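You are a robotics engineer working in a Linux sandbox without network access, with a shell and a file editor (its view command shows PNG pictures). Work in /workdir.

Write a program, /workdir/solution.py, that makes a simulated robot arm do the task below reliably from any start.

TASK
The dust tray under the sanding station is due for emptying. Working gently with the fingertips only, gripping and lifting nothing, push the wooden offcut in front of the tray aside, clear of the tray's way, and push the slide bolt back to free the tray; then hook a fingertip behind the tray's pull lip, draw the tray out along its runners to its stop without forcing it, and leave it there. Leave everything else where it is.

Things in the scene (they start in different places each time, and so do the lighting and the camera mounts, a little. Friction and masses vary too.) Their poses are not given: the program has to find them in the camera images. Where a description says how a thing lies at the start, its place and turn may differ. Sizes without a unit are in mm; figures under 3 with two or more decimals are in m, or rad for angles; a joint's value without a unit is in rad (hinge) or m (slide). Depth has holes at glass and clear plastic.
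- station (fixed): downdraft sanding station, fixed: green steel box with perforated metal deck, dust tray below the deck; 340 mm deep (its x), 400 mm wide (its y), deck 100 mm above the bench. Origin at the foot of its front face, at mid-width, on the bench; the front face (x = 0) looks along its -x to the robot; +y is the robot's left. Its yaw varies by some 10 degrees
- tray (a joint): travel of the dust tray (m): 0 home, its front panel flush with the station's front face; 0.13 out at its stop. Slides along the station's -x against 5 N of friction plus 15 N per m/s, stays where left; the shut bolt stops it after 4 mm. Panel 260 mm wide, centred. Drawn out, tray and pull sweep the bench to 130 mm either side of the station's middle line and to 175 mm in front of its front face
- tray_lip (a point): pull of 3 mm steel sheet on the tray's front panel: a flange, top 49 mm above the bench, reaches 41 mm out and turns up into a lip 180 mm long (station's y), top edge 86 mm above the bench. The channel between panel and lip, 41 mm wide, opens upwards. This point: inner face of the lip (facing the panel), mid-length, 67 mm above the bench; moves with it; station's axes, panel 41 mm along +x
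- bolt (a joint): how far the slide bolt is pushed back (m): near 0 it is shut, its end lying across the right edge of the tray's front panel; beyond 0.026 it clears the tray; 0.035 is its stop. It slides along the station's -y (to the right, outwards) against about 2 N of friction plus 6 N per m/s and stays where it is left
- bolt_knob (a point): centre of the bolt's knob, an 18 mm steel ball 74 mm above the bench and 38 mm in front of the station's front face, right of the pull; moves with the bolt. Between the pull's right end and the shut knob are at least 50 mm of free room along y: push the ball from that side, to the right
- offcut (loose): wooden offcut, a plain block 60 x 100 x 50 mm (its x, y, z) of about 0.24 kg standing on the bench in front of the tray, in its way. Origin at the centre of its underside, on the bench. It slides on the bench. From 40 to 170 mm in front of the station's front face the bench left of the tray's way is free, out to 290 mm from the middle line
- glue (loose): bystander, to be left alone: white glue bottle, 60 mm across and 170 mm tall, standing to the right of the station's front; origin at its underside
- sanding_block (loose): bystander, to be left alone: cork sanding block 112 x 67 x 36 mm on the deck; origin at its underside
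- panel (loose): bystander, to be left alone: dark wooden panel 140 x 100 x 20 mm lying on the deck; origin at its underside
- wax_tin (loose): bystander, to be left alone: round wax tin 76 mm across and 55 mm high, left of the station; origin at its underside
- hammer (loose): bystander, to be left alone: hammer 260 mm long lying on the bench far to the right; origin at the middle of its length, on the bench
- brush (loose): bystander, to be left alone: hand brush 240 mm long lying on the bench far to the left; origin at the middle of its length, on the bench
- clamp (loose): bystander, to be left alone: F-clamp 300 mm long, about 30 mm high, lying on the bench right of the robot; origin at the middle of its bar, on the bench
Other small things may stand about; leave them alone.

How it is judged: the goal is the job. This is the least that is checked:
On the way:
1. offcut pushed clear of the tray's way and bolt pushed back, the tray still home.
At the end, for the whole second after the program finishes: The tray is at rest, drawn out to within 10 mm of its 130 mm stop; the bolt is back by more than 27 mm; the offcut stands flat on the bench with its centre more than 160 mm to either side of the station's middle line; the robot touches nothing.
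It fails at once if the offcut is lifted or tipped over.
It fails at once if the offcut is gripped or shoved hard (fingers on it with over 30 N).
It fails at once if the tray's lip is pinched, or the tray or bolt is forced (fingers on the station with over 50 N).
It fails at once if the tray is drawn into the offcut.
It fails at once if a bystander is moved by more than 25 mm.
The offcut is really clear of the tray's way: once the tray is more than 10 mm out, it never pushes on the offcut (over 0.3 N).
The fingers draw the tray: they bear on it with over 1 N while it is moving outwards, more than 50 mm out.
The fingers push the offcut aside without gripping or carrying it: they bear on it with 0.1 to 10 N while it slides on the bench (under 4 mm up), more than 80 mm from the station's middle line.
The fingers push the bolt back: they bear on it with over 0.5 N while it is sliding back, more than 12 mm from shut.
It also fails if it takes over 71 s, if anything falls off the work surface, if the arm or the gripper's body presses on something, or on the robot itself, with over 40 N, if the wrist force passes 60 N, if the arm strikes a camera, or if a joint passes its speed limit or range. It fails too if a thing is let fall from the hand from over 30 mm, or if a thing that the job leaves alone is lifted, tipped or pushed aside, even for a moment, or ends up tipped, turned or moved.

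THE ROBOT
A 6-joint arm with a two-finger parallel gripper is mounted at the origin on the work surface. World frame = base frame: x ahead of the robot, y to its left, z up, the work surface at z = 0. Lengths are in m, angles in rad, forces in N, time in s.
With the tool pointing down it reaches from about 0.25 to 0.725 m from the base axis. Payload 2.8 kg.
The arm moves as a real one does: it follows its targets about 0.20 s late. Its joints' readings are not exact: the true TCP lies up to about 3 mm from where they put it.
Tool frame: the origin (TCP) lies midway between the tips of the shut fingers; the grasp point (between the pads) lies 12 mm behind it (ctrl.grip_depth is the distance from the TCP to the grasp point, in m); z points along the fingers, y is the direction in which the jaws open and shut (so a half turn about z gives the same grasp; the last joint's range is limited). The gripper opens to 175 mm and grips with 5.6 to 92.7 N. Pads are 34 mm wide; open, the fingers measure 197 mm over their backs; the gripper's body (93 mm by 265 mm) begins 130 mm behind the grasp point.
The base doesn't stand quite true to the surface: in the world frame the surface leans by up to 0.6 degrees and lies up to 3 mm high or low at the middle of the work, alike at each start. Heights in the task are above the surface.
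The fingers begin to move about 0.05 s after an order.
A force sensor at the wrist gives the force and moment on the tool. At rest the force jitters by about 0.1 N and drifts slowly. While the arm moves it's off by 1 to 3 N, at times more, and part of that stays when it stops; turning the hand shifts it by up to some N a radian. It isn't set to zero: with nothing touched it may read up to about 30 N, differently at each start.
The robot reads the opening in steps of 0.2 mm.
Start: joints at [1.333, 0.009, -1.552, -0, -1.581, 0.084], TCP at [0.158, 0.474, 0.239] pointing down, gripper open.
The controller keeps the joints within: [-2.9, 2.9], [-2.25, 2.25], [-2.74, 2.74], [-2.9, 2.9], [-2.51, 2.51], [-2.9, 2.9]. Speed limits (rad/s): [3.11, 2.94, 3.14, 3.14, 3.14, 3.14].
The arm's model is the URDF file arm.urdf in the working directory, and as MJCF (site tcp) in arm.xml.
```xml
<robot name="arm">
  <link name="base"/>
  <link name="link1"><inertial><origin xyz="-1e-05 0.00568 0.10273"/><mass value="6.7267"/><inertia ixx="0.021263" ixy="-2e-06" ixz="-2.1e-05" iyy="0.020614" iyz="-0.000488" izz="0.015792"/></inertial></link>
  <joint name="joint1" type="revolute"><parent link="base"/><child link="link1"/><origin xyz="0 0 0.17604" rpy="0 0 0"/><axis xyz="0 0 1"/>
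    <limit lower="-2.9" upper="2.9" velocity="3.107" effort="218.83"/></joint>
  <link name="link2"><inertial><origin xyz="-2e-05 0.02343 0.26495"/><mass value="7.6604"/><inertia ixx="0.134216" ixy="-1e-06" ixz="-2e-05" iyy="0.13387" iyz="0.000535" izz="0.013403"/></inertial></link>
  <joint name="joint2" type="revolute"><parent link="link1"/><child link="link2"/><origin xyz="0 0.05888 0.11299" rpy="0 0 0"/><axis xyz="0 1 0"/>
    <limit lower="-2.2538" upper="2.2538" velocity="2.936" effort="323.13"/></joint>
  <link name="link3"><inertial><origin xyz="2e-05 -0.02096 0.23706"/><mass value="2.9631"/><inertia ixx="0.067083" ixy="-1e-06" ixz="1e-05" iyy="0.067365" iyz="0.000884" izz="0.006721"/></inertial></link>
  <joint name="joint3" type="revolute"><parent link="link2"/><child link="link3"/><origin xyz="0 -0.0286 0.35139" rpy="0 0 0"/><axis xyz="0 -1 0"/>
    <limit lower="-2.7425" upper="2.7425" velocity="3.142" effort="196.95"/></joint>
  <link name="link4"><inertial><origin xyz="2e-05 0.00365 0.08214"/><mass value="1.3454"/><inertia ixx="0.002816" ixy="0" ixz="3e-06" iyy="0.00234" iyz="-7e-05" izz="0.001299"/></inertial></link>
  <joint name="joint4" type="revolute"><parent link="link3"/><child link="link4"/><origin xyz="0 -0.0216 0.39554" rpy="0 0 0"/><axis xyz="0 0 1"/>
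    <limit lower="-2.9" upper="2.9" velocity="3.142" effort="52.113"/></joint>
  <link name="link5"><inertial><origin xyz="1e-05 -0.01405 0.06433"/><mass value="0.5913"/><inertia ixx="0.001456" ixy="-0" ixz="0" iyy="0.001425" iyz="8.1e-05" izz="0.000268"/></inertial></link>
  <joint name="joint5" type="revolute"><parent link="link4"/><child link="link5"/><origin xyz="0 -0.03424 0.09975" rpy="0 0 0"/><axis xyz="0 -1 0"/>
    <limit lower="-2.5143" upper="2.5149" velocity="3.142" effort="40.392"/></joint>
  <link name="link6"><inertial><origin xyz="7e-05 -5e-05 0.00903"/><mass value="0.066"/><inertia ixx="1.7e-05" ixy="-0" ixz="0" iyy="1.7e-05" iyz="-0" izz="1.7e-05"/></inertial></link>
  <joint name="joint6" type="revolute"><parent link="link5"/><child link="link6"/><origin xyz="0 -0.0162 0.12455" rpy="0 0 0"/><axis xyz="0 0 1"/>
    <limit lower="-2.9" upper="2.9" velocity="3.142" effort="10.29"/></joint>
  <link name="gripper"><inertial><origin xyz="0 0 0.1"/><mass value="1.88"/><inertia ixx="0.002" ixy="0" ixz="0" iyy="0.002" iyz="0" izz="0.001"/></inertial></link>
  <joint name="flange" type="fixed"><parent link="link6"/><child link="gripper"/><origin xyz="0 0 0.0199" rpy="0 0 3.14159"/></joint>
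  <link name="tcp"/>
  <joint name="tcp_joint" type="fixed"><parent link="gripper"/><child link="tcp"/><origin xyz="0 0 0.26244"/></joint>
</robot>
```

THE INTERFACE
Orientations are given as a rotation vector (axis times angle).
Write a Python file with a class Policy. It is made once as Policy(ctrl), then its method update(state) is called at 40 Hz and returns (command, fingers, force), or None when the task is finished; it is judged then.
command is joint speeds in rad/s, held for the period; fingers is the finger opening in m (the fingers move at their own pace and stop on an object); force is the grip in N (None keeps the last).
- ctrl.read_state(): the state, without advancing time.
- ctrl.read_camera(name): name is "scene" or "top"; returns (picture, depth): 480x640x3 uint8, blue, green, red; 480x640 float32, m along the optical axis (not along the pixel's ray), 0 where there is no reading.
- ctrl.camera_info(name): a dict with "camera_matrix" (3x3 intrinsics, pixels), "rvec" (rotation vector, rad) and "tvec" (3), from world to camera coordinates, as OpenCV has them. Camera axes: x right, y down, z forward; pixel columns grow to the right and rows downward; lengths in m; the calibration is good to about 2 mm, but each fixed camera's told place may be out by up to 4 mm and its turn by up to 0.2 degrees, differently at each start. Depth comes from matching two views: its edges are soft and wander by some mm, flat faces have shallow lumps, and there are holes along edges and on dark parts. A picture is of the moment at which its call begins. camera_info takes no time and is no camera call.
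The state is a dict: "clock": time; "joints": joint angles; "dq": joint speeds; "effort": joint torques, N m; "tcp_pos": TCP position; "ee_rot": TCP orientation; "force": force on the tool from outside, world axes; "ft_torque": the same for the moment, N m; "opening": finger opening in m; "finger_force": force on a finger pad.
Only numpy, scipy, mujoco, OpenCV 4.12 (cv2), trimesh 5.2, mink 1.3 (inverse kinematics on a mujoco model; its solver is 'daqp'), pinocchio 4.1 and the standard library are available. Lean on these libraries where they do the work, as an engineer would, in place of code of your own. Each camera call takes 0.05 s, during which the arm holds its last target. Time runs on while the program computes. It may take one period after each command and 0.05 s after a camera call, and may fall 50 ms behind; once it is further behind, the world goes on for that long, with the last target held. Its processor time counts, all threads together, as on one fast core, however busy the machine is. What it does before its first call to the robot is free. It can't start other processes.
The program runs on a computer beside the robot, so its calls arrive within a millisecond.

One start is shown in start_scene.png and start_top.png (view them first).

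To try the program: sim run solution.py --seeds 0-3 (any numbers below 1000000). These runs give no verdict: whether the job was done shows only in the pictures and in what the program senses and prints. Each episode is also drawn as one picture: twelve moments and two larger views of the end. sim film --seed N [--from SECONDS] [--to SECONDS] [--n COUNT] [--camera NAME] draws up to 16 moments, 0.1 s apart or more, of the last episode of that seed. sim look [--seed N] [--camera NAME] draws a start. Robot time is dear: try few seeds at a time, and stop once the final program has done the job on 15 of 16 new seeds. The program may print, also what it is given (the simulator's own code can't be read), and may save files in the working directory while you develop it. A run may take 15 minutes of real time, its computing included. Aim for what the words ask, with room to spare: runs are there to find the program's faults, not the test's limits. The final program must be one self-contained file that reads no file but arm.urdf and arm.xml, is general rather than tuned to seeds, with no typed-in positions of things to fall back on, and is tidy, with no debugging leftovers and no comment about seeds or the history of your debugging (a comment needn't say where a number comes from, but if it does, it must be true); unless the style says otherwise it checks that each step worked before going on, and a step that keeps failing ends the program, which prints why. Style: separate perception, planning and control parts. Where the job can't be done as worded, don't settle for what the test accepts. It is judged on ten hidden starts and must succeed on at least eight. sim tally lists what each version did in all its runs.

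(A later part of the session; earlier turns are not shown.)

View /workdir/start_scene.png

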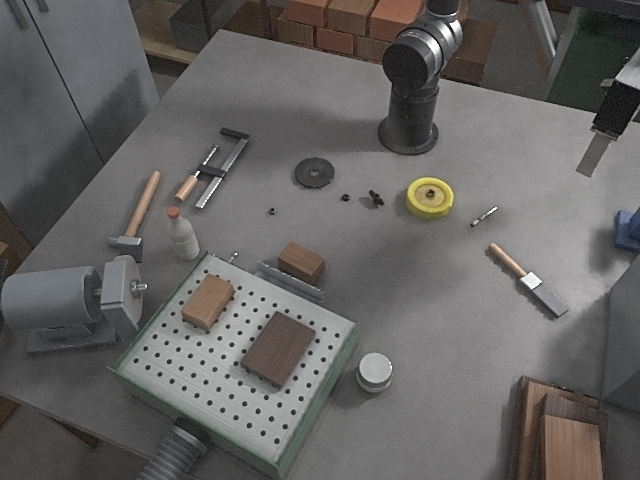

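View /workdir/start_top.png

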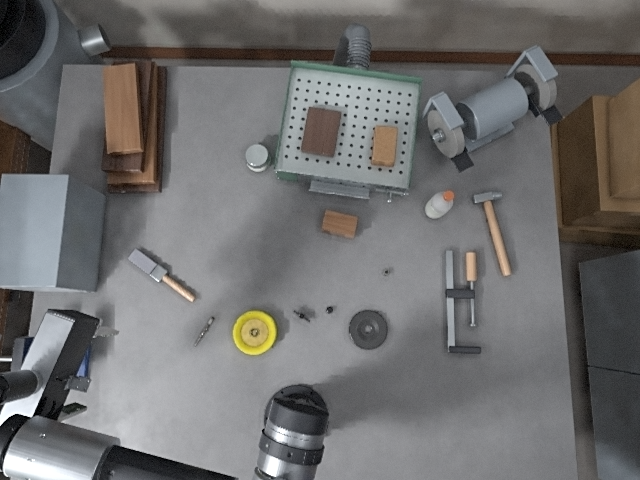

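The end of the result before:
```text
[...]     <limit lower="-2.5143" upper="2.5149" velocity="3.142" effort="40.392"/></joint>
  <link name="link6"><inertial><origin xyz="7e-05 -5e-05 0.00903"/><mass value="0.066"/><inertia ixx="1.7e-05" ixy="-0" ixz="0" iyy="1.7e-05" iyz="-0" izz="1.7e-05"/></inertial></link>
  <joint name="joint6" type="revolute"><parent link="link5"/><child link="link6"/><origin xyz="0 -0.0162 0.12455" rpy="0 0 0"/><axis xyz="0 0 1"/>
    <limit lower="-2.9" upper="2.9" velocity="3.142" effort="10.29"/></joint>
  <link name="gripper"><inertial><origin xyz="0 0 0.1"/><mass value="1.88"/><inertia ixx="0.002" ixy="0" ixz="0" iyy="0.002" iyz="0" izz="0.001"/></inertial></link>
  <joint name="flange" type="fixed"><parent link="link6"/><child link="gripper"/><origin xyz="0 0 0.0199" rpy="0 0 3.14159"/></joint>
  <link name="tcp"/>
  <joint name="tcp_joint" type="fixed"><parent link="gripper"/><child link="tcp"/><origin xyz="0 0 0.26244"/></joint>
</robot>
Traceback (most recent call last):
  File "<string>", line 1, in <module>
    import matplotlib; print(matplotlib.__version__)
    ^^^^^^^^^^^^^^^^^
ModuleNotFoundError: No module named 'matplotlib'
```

```bash
cd /workdir; mkdir -p data; cat > rec.py <<'E'
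import numpy as np, pickle, os, time
class Policy:
    def __init__(s, ctrl):
        s.c=ctrl
        d={'state':ctrl.read_state()}
        for n in ('top','scene'):
            d[n]=[ctrl.read_camera(n) for _ in range(4)]
            d[n+'_info']=ctrl.camera_info(n)
        k=len(os.listdir('data'))
        pickle.dump(d,open('data/%d_%d.pk'%(k,os.getpid()),'wb'))
        print(d['state'],d['top_info'],d['scene_info'],[a for a in dir(ctrl) if a[0]!='_'])
    def update(s,st): return None
E
sim run rec.py --seeds 0-7; ls data pics
```

```text
seed 0: ran (1.7 s)
  peaks (forces smoothed over 0.04 s; joint_speed as a share of its limit): {'wrist_N': 0.04, 'joint_speed': 0.0}
  printed:
    {'clock': 0.0, 'joints': array([ 1.33259737e+00,  8.92397667e-03, -1.55233824e+00,  1.08996893e-04,
           -1.58090479e+00,  8.35950161e-02]), 'dq': array([ 0.0007068 , -0.00061275, -0.00099993, -0.00091668, -0.00162527,
            0.00018356]), 'effort': array([ 6.61008792e-02, -2.57547350e+01,  3.14669083e+01, -1.53507279e+00,
            2.73196153e-02,  1.57409015e-02]), 'tcp_pos': array([0.15808231, 0.47426061, 0.23823266]), 'ee_rot': array([ 2.54839542e+00,  1.83669750e+00, -7.96585340e-04]), 'force': array([  3.78482885,   7.34199557, -12.30215153]), 'ft_torque': array([ 0.18298941, -0.22918813, -0.07948984]), 'finger_force': 0.0, 'opening': 0.17493} {'camera_matrix': array([[459.05858728,   0.        , 319.34825099],
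           [  0.        , 459.05858728, 233.16351551],
           [  0.        ,   0.        ,   1.        ]]), 'rvec': array([ 2.09353356, -2.13942025,  0.22668914]), 'tvec': array([-0.06780013,  0.55355567,  1.27952615])} {'camera_matrix': array([[530.83314034,   0.        , 318.15844319],
           [  0.        , 530.83314034, 244.76099912],
           [  0.        ,   0.        ,   1.        ]]), 'rvec': array([ 1.51611217,  2.24975528, -0.71259887]), 'tvec': array([ 0.25891579, -0.34078333,  1.62265858])} ['IKError', 'camera_info', 'grip_depth', 'read_camera', 'read_state']
seed 1: ran (1.7 s)
  peaks (forces smoothed over 0.04 s; joint_speed as a share of its limit): {'wrist_N': 0.04, 'joint_speed': 0.0}
  printed:
    {'clock': 0.0, 'joints': array([ 1.33259970e+00,  8.92611294e-03, -1.55234149e+00,  1.06676614e-04,
           -1.58090413e+00,  8.36011818e-02]), 'dq': array([-0.00037248,  0.00014808, -0.00076974, -0.00033207,  0.00137805,
            0.00154537]), 'effort': array([  0.0746083 , -25.80617929,  31.48632521,  -1.52924666,
             0.07067152,   0.03658174]), 'tcp_pos': array([0.15808185, 0.47425964, 0.2382301 ]), 'ee_rot': array([ 2.54839503e+00,  1.83668976e+00, -7.99853558e-04]), 'force': array([ 1.11200834, -6.95117318, -3.17097659]), 'ft_torque': array([-0.06964766,  0.03077656, -0.07789578]), 'finger_force': 0.0, 'opening': 0.17493} {'camera_matrix': array([[459.05858728,   0.        , 319.34825099],
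           [  0.        , 459.05858728, 233.16351551],
           [  0.        ,   0.        ,   1.        ]]), 'rvec': array([ 2.07099463, -2.15224459,  0.22904483]), 'tvec': array([-0.0474369 ,  0.55082586,  1.30255375])} {'camera_matrix': array([[530.83314034,   0.        , 318.15844319],
           [  0.        , 530.83314034, 244.76099912],
           [  0.        ,   0.        ,   1.        ]]), 'rvec': array([ 1.55337029,  2.20721132, -0.71087632]), 'tvec': array([ 0.23544905, -0.34969243,  1.59899143])} ['IKError', 'camera_info', 'grip_depth', 'read_camera', 'read_state']
seed 2: ran (1.7 s)
  peaks (forces smoothed over 0.04 s; joint_speed as a share of its limit): {'wrist_N': 0.04, 'joint_speed': 0.0}
  printed:
    {'clock': 0.0, 'joints': array([ 1.33260284e+00,  8.92619273e-03, -1.55233999e+00,  1.08779519e-04,
           -1.58090667e+00,  8.36030519e-02]), 'dq': array([-0.00056711, -0.00082637,  0.00155553,  0.000296  ,  0.0006218 ,
           -0.00096406]), 'effort': array([ 6.62418134e-02, -2.58407607e+01,  3.14653752e+01, -1.53585487e+00,
            3.08793879e-02, -2.82111115e-02]), 'tcp_pos': array([0.15807943, 0.47425992, 0.2382307 ]), 'ee_rot': array([ 2.54839456e+00,  1.83669190e+00, -8.03332962e-04]), 'force': array([ -0.28237791,  -2.68843018, -10.54455582]), 'ft_torque': array([ 0.08717016,  0.14694979, -0.03842522]), 'finger_force': 0.0, 'opening': 0.17493} {'camera_matrix': array([[459.05858728,   0.        , 319.34825099],
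           [  0.        , 459.05858728, 233.16351551],
           [  0.        ,   0.        ,   1.        ]]), 'rvec': array([ 2.01859881, -2.21790168,  0.24350618]), 'tvec': array([-0.027877  ,  0.55851483,  1.30598313])} {'camera_matrix': array([[530.83314034,   0.        , 318.15844319],
           [  0.        , 530.83314034, 244.76099912],
           [  0.        ,   0.        ,   1.        ]]), 'rvec': array([ 1.528819  ,  2.24235598, -0.74147583]), 'tvec': array([ 0.27756562, -0.34976099,  1.62396583])} ['IKError', 'camera_info', 'grip_depth', 'read_camera', 'read_state']
seed 3: ran (1.7 s)
  peaks (forces smoothed over 0.04 s; joint_speed as a share of its limit): {'wrist_N': 0.04, 'joint_speed': 0.0}
  printed:
    {'clock': 0.0, 'joints': array([ 1.33260058e+00,  8.92577330e-03, -1.55234232e+00,  1.08514614e-04,
           -1.58090100e+00,  8.35999535e-02]), 'dq': array([-0.00082414,  0.00065276,  0.00073383,  0.00060668, -0.00063222,
           -0.00059754]), 'effort': array([ 3.34066483e-02, -2.58988610e+01,  3.14565369e+01, -1.49184139e+00,
            4.93921462e-02, -5.57755736e-03]), 'tcp_pos': array([0.15808094, 0.47426089, 0.23822977]), 'ee_rot': array([ 2.54839562e+00,  1.83669428e+00, -7.98572754e-04]), 'force': array([ 3.45081898, -0.03886991,  0.27344307]), 'ft_torque': array([-0.00595039, -0.04408723, -0.01916364]), 'finger_force': 0.0, 'opening': 0.17493} {'camera_matrix': array([[459.05858728,   0.        , 319.34825099],
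           [  0.        , 459.05858728, 233.16351551],
           [  0.        ,   0.        ,   1.        ]]), 'rvec': array([ 2.1507056 , -2.10140946,  0.19396633]), 'tvec': array([-0.06502155,  0.53286927,  1.31817402])} {'camera_matrix': array([[530.83314034,   0.        , 318.15844319],
           [  0.        , 530.83314034, 244.76099912],
           [  0.        ,   0.        ,   1.        ]]), 'rvec': array([ 1.53314359,  2.23741097, -0.72419259]), 'tvec': array([ 0.27330037, -0.35316157,  1.62254247])} ['IKError', 'camera_info', 'grip_depth', 'read_camera', 'read_state']
seed 4: ran (1.7 s)
  peaks (forces smoothed over 0.04 s; joint_speed as a share of its limit): {'wrist_N': 0.04, 'joint_speed': 0.0}
  printed:
    {'clock': 0.0, 'joints': array([ 1.33260025e+00,  8.92621108e-03, -1.55234065e+00,  1.10383716e-04,
           -1.58090365e+00,  8.35997946e-02]), 'dq': array([-0.00024424,  0.00024253,  0.0001191 , -0.00096378, -0.00104426,
            0.00055482]), 'effort': array([ 5.94000441e-02, -2.58711999e+01,  3.14563612e+01, -1.52029729e+00,
           -4.20552022e-03, -2.14197519e-02]), 'tcp_pos': array([0.15808025, 0.4742606 , 0.23823028]), 'ee_rot': array([ 2.54839616e+00,  1.83669438e+00, -8.02175051e-04]), 'force': array([-8.55996553, -0.69320111, -2.60233054]), 'ft_torque': array([ 0.00876813,  0.26701591, -0.08480168]), 'finger_force': 0.0, 'opening': 0.17493} {'camera_matrix': array([[459.05858728,   0.        , 319.34825099],
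           [  0.        , 459.05858728, 233.16351551],
           [  0.        ,   0.        ,   1.        ]]), 'rvec': array([ 2.19512576, -2.01828583,  0.22780538]), 'tvec': array([-0.10396745,  0.54843271,  1.30346657])} {'camera_matrix': array([[530.83314034,   0.        , 318.15844319],
           [  0.        , 530.83314034, 244.76099912],
           [  0.        ,   0.        ,   1.        ]]), 'rvec': array([ 1.53994605,  2.20873725, -0.74138101]), 'tvec': array([ 0.2302281 , -0.32845675,  1.63418515])} ['IKError', 'camera_info', 'grip_depth', 'read_camera', 'read_state']
seed 5: ran (1.7 s)
  peaks (forces smoothed over 0.04 s; joint_speed as a share of its limit): {'wrist_N': 0.04, 'joint_speed': 0.0}
  printed:
    {'clock': 0.0, 'joints': array([ 1.33260075e+00,  8.92373939e-03, -1.55234126e+00,  1.04959844e-04,
           -1.58090321e+00,  8.35968657e-02]), 'dq': array([ 0.00035044,  0.00152012, -0.00019787, -0.00166013,  0.00015712,
            0.00015902]), 'effort': array([ 6.32805700e-02, -2.59431024e+01,  3.14170667e+01, -1.50221532e+00,
           -1.47349591e-02,  1.83129597e-02]), 'tcp_pos': array([0.15808217, 0.47426021, 0.23823149]), 'ee_rot': array([ 2.54839093e+00,  1.83669716e+00, -7.93880478e-04]), 'force': array([ 1.7081901 , -8.64587955, -1.68037308]), 'ft_torque': array([-0.52160322, -0.17433182,  0.35701562]), 'finger_force': 0.0, 'opening': 0.17493} {'camera_matrix': array([[459.05858728,   0.        , 319.34825099],
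           [  0.        , 459.05858728, 233.16351551],
           [  0.        ,   0.        ,   1.        ]]), 'rvec': array([ 2.01695046, -2.22123991,  0.22995306]), 'tvec': array([-0.02443283,  0.5483616 ,  1.29529814])} {'camera_matrix': array([[530.83314034,   0.        , 318.15844319],
           [  0.        , 530.83314034, 244.76099912],
           [  0.        ,   0.        ,   1.        ]]), 'rvec': array([ 1.49601211,  2.26013957, -0.71263027]), 'tvec': array([ 0.28447981, -0.34015027,  1.61266443])} ['IKError', 'camera_info', 'grip_depth', 'read_camera', 'read_state']
seed 6: ran (1.7 s)
  peaks (forces smoothed over 0.04 s; joint_speed as a share of its limit): {'wrist_N': 0.04, 'joint_speed': 0.0}
  printed:
    {'clock': 0.0, 'joints': array([ 1.33259716e+00,  8.92335653e-03, -1.55234134e+00,  1.07514584e-04,
           -1.58090744e+00,  8.36026495e-02]), 'dq': array([-0.00091739,  0.00121857,  0.00067801, -0.00108701, -0.00082391,
            0.00067125]), 'effort': array([ 4.72008631e-02, -2.58753406e+01,  3.14627795e+01, -1.48353277e+00,
            6.84250436e-02,  1.75910156e-02]), 'tcp_pos': array([0.15808246, 0.4742582 , 0.23823151]), 'ee_rot': array([ 2.54839901e+00,  1.83668488e+00, -8.01191501e-04]), 'force': array([-3.86040457,  9.74892172,  1.09081723]), 'ft_torque': array([0.25731413, 0.08534599, 0.08194721]), 'finger_force': 0.0, 'opening': 0.17493} {'camera_matrix': array([[459.05858728,   0.        , 319.34825099],
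           [  0.        , 459.05858728, 233.16351551],
           [  0.        ,   0.        ,   1.        ]]), 'rvec': array([ 2.13577011, -2.11374387,  0.21106489]), 'tvec': array([-0.08592569,  0.55679857,  1.29765087])} {'camera_matrix': array([[530.83314034,   0.        , 318.15844319],
           [  0.        , 530.83314034, 244.76099912],
           [  0.        ,   0.        ,   1.        ]]), 'rvec': array([ 1.54410885,  2.22954681, -0.7063108 ]), 'tvec': array([ 0.24200313, -0.351792  ,  1.61819372])} ['IKError', 'camera_info', 'grip_depth', 'read_camera', 'read_state']
seed 7: ran (1.7 s)
  peaks (forces smoothed over 0.04 s; joint_speed as a share of its limit): {'wrist_N': 0.04, 'joint_speed': 0.0}
  printed:
    {'clock': 0.0, 'joints': array([ 1.33259801e+00,  8.92629058e-03, -1.55234184e+00,  1.04064674e-04,
           -1.58090363e+00,  8.35976205e-02]), 'dq': array([-6.96026175e-04, -6.80933929e-05,  6.45494856e-04, -1.26558059e-04,
            9.70250666e-04, -7.18606921e-04]), 'effort': array([ 5.83813642e-02, -2.58311090e+01,  3.14309814e+01, -1.44611897e+00,
            8.18918989e-04, -5.45099000e-02]), 'tcp_pos': array([0.1580837 , 0.47425917, 0.23822997]), 'ee_rot': array([ 2.54839172e+00,  1.83669095e+00, -7.97208407e-04]), 'force': array([ 2.0446498 , -6.85083128,  0.76663762]), 'ft_torque': array([-0.13890712, -0.04599218,  0.00187792]), 'finger_force': 0.0, 'opening': 0.17493} {'camera_matrix': array([[459.05858728,   0.        , 319.34825099],
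           [  0.        , 459.05858728, 233.16351551],
           [  0.        ,   0.        ,   1.        ]]), 'rvec': array([ 2.21199106, -2.00029107,  0.23230706]), 'tvec': array([-0.10963432,  0.54245036,  1.28371972])} {'camera_matrix': array([[530.83314034,   0.        , 318.15844319],
           [  0.        , 530.83314034, 244.76099912],
           [  0.        ,   0.        ,   1.        ]]), 'rvec': array([ 1.55243805,  2.22734604, -0.73170789]), 'tvec': array([ 0.26574553, -0.34866606,  1.58686552])} ['IKError', 'camera_info', 'grip_depth', 'read_camera', 'read_state']
8 run
data:
0_966.pk
1_962.pk
2_967.pk
3_968.pk
4_2263.pk
5_2269.pk
6_2265.pk
7_2260.pk

pics:
```

```bash
cd /workdir; cat > view.py <<'E'
import numpy as np, pickle, glob, cv2
def cloud(dep,info):
    K=info['camera_matrix'];R=cv2.Rodrigues(np.array(info['rvec']))[0];t=np.array(info['tvec'])
    v,u=np.mgrid[:480,:640]
    p=np.dstack([(u-K[0,2])/K[0,0]*dep,(v-K[1,2])/K[1,1]*dep,dep])
    return (p-t)@R
if __name__=='__main__':
  fs=sorted(glob.glob('data/*.pk'))
  for cam,(x0,x1,y0,y1) in (('top',(230,470,130,290)),('scene',(160,400,200,360))):
    rows=[]
    for f in fs:
        d=pickle.load(open(f,'rb'))
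        im=np.mean([a for a,b in d[cam]],0).astype(np.uint8); dep=d[cam][0][1]
        P=cloud(dep,d[cam+'_info'])
        h=cv2.applyColorMap(np.clip((P[...,2]+.01)/.13*255,0,255).astype(np.uint8),cv2.COLORMAP_TURBO);h[dep==0]=0
        rows.append(cv2.resize(np.hstack([im[y0:y1,x0:x1],h[y0:y1,x0:x1]]),None,fx=2,fy=2,interpolation=cv2.INTER_NEAREST))
        R=cv2.Rodrigues(np.array(d[cam+'_info']['rvec']))[0]
        D=np.array([b for a,b in d[cam]]);ok=(D>0).all(0)
        print(cam,-R.T@d[cam+'_info']['tvec'],np.median(D.std(0)[ok]))
    cv2.imwrite(f'v_{cam}.png',np.hstack([np.vstack(rows[:4]),np.vstack(rows[4:8])]))
E
python view.py
```

View /workdir/v_top.png

View /workdir/v_scene.png

```text
top [ 0.26322202 -0.05672965  1.38917299] 0.0025962414
top [ 0.27917048 -0.06640727  1.36596553] 0.0025519803
top [ 0.27273016 -0.03926346  1.39369455] 0.0026425475
top [ 0.28704505 -0.05539304  1.39294542] 0.0025511368
top [ 0.27396481 -0.04490928  1.37913782] 0.0025989423
top [ 0.26284079 -0.06466406  1.37147427] 0.0025445619
top [ 0.30172226 -0.07135213  1.38028193] 0.0025699702
top [ 0.26535768 -0.0687513   1.39121218] 0.002653586
scene [1.22133011 0.1930692  1.09798529] 0.0023513495
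scene [1.21895287 0.21759112 1.1326957 ] 0.00245966
scene [1.23831882 0.22342232 1.11950409] 0.0024757718
scene [1.23748805 0.20615914 1.12168713] 0.0024545125
scene [1.22445206 0.20331354 1.12102556] 0.002430471
scene [1.21185741 0.20020754 1.09619772] 0.0023577786
scene [1.22043293 0.20832677 1.12606282] 0.0024213993
scene [1.23437258 0.23174316 1.11985239] 0.0024567635
```

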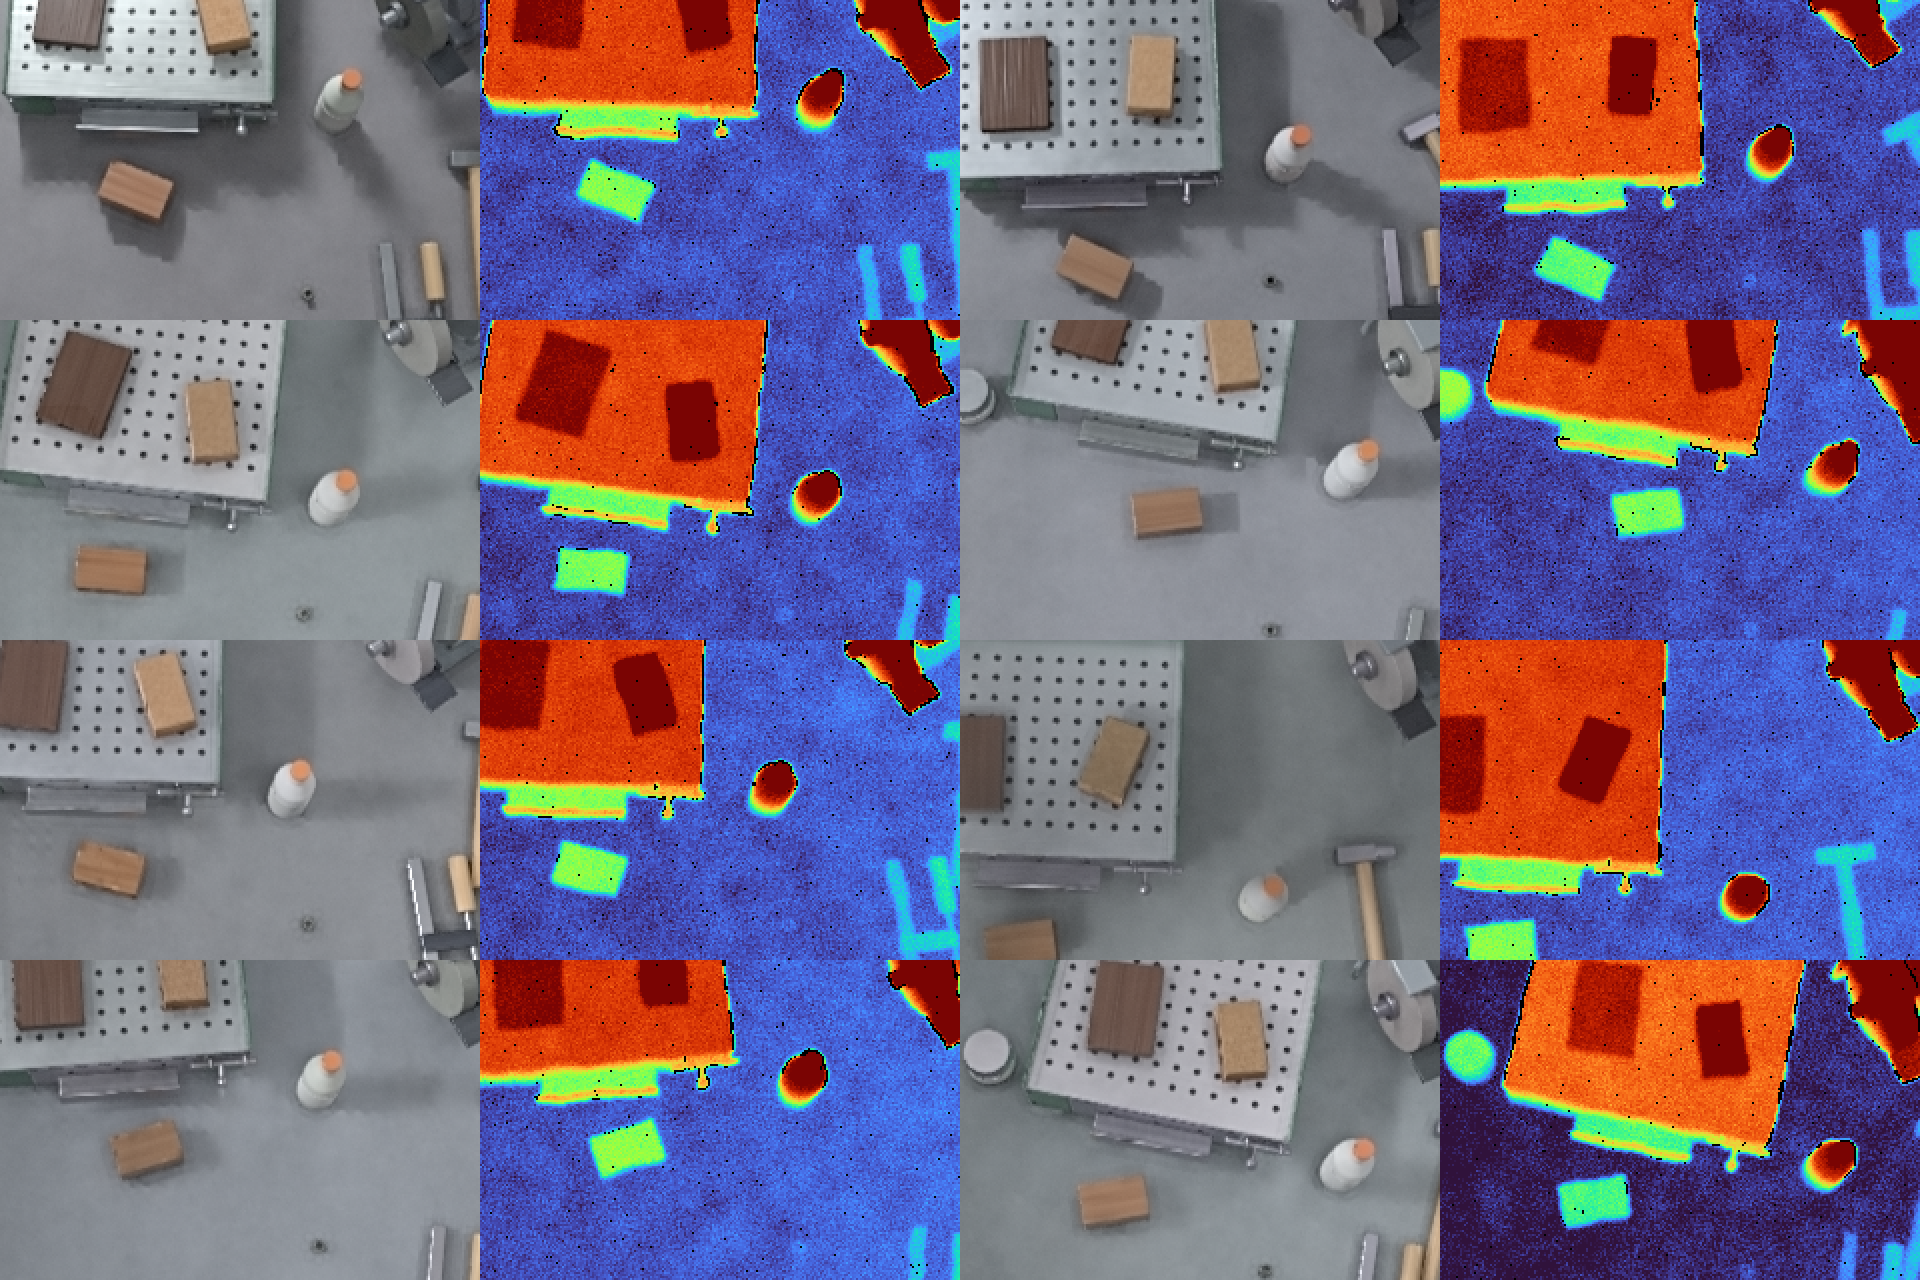

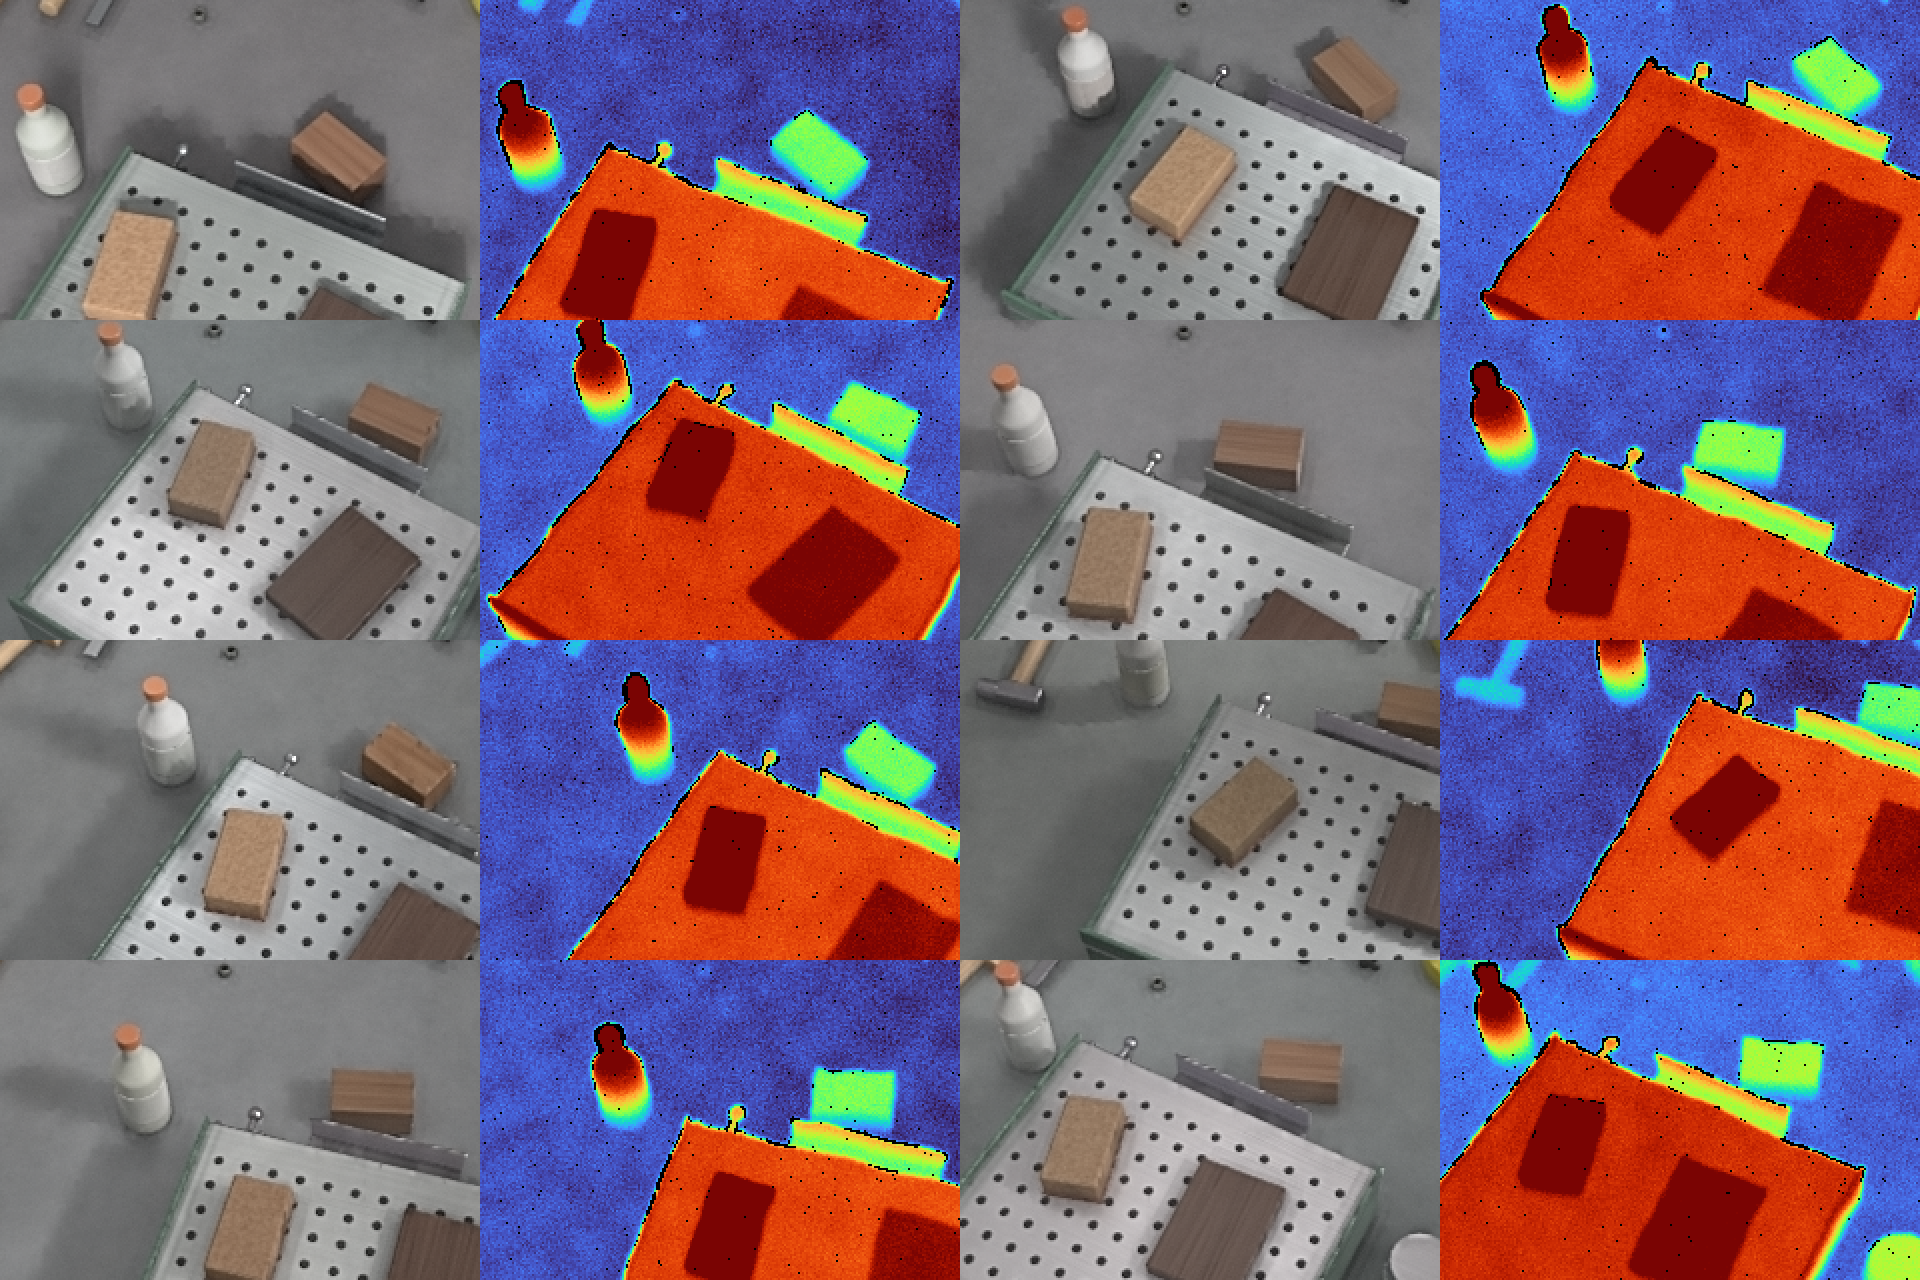

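```bash
cd /workdir; cat > v2.py <<'E'
from view import *
from scipy import ndimage as ni
def avg(fr):
    D=np.array([b for a,b in fr]);n=(D>0).sum(0)
    return np.where(n>=2,D.sum(0)/np.maximum(n,1),0)
fs=sorted(glob.glob('data/*.pk'));ims=[]
for f in fs:
  d=pickle.load(open(f,'rb'))
  row=[]
  for cam in('top','scene'):
    dep=avg(d[cam]);P=cloud(dep,d[cam+'_info']);ok=dep>0
    m=ok&(P[...,0]>.25)&(P[...,0]<.8)&(abs(P[...,1])<.45)&(abs(P[...,2])<.02)
    Q=P[m]
    for t in(.02,.008,.005):
        A=np.c_[Q[:,:2],np.ones(len(Q))];c=np.linalg.lstsq(A,Q[:,2],rcond=None)[0];Q=Q[abs(A@c-Q[:,2])<t]
    H=P[...,2]-P[...,0]*c[0]-P[...,1]*c[1]-c[2]
    m=ok&(abs(H-.1)<.008)&(P[...,0]>.3)&(P[...,0]<1.1)&(abs(P[...,1])<.5)
    m=ni.binary_opening(m,np.ones((3,3)));l,n=ni.label(m);m=l==np.argmax(np.bincount(l[m]))
    r=cv2.minAreaRect(P[m][:,:2].astype(np.float32))
    a=np.radians((r[2]+45)%90-45)
    R=np.array([[np.cos(a),-np.sin(a)],[np.sin(a),np.cos(a)]]);S=P[...,:2]@R
    o=np.array([S[m][:,0].min(),(S[m][:,1].min()+S[m][:,1].max())/2]);S=S-o
    print(f,cam,np.round(c,4),'z@work %.4f'%(c@[.55,0,1]),'deck %.4f'%np.median(H[m]),np.round(r[1],3),np.round(np.degrees(a),2),np.round(R@o,4))
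    im=np.zeros((330,760,3),np.uint8);k=np.argsort(H[ok]);s=S[ok][k];h=H[ok][k]
    col=cv2.applyColorMap(np.clip(h/.18*255,0,255).astype(np.uint8)[None],cv2.COLORMAP_TURBO)[0]
    u=np.round(380-s[:,1]*1000).astype(int);v=np.round(80-s[:,0]*1000).astype(int);g=(u>0)&(u<757)&(v>0)&(v<327)
    for du in(0,1,-1):
      for dv in(0,1,-1): im[v[g]+dv,u[g]+du]=col[g]
    for y in range(-300,301,100): cv2.line(im,(380-y,0),(380-y,330),(255,255,255))
    for x in (0,100,200): cv2.line(im,(0,80+x),(760,80+x),(255,255,255))
    row.append(im)
  ims.append(np.hstack(row))
cv2.imwrite('o1.png',np.vstack(ims[:4]));cv2.imwrite('o2.png',np.vstack(ims[4:8]))
d=pickle.load(open(fs[0],'rb'))
cv2.imwrite('g.png',np.hstack([cv2.resize(np.mean([a for a,b in d['scene']],0).astype(np.uint8)[20:220,500:640],None,fx=4,fy=4,interpolation=cv2.INTER_CUBIC),cv2.resize(np.mean([a for a,b in d['top']],0).astype(np.uint8)[280:480,0:200],None,fx=4,fy=4,interpolation=cv2.INTER_CUBIC)]))
E
python v2.py
```

View /workdir/o1.png

View /workdir/o2.png

View /workdir/g.png

```text
data/0_966.pk top [-0.0012 -0.0048  0.0012] z@work 0.0006 deck 0.1000 [0.402 0.337] -3.67 [ 0.7033 -0.0136]
data/0_966.pk scene [ 0.001  -0.0072 -0.0028] z@work -0.0023 deck 0.0998 [0.408 0.333] -4.11 [ 0.7084 -0.0243]
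data/1_962.pk top [ 0.0005 -0.0066 -0.0008] z@work -0.0006 deck 0.1000 [0.404 0.338] -8.51 [ 0.6069 -0.0058]
data/1_962.pk scene [-0.0037 -0.0045  0.0041] z@work 0.0021 deck 0.1005 [0.412 0.331] -8.78 [ 0.596 -0.011]
data/2_967.pk top [ 0.0033 -0.0077 -0.0009] z@work 0.0009 deck 0.1002 [0.403 0.34 ] -6.81 [0.6568 0.0523]
data/2_967.pk scene [-0.0004 -0.0055  0.    ] z@work -0.0002 deck 0.0995 [0.406 0.331] -7.09 [0.6506 0.0536]
data/3_968.pk top [ 0.0015 -0.0095  0.0012] z@work 0.0020 deck 0.0997 [0.338 0.405] 6.3 [0.678 0.045]
data/3_968.pk scene [ 0.0016 -0.0086 -0.0021] z@work -0.0012 deck 0.0999 [0.331 0.406] 6.18 [0.6779 0.0461]
data/4_2263.pk top [-0.     -0.0073 -0.0037] z@work -0.0037 deck 0.0998 [0.402 0.339] -3.79 [ 0.5884 -0.0006]
data/4_2263.pk scene [-0.0009 -0.0103  0.0021] z@work 0.0016 deck 0.1000 [0.408 0.332] -3.61 [ 0.5879 -0.0057]
data/5_2269.pk top [ 0.0036 -0.0085 -0.0032] z@work -0.0011 deck 0.1001 [0.404 0.34 ] -4.73 [ 0.7012 -0.0416]
data/5_2269.pk scene [-0.0015 -0.0076  0.0011] z@work 0.0003 deck 0.1001 [0.408 0.334] -5.08 [ 0.6962 -0.0423]
data/6_2265.pk top [ 0.0008 -0.0085  0.0006] z@work 0.0011 deck 0.0998 [0.402 0.339] -2.17 [0.5346 0.0697]
data/6_2265.pk scene [ 0.0022 -0.0066 -0.0035] z@work -0.0022 deck 0.1001 [0.407 0.331] -2.25 [0.5359 0.0648]
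data/7_2260.pk top [-0.0004 -0.0066 -0.0081] z@work -0.0084 deck 0.1004 [0.402 0.342] -7.45 [ 0.6258 -0.0738]
data/7_2260.pk scene [-0.0021 -0.0084  0.0066] z@work 0.0055 deck 0.0997 [0.409 0.33 ] -7.19 [ 0.6232 -0.08  ]
```

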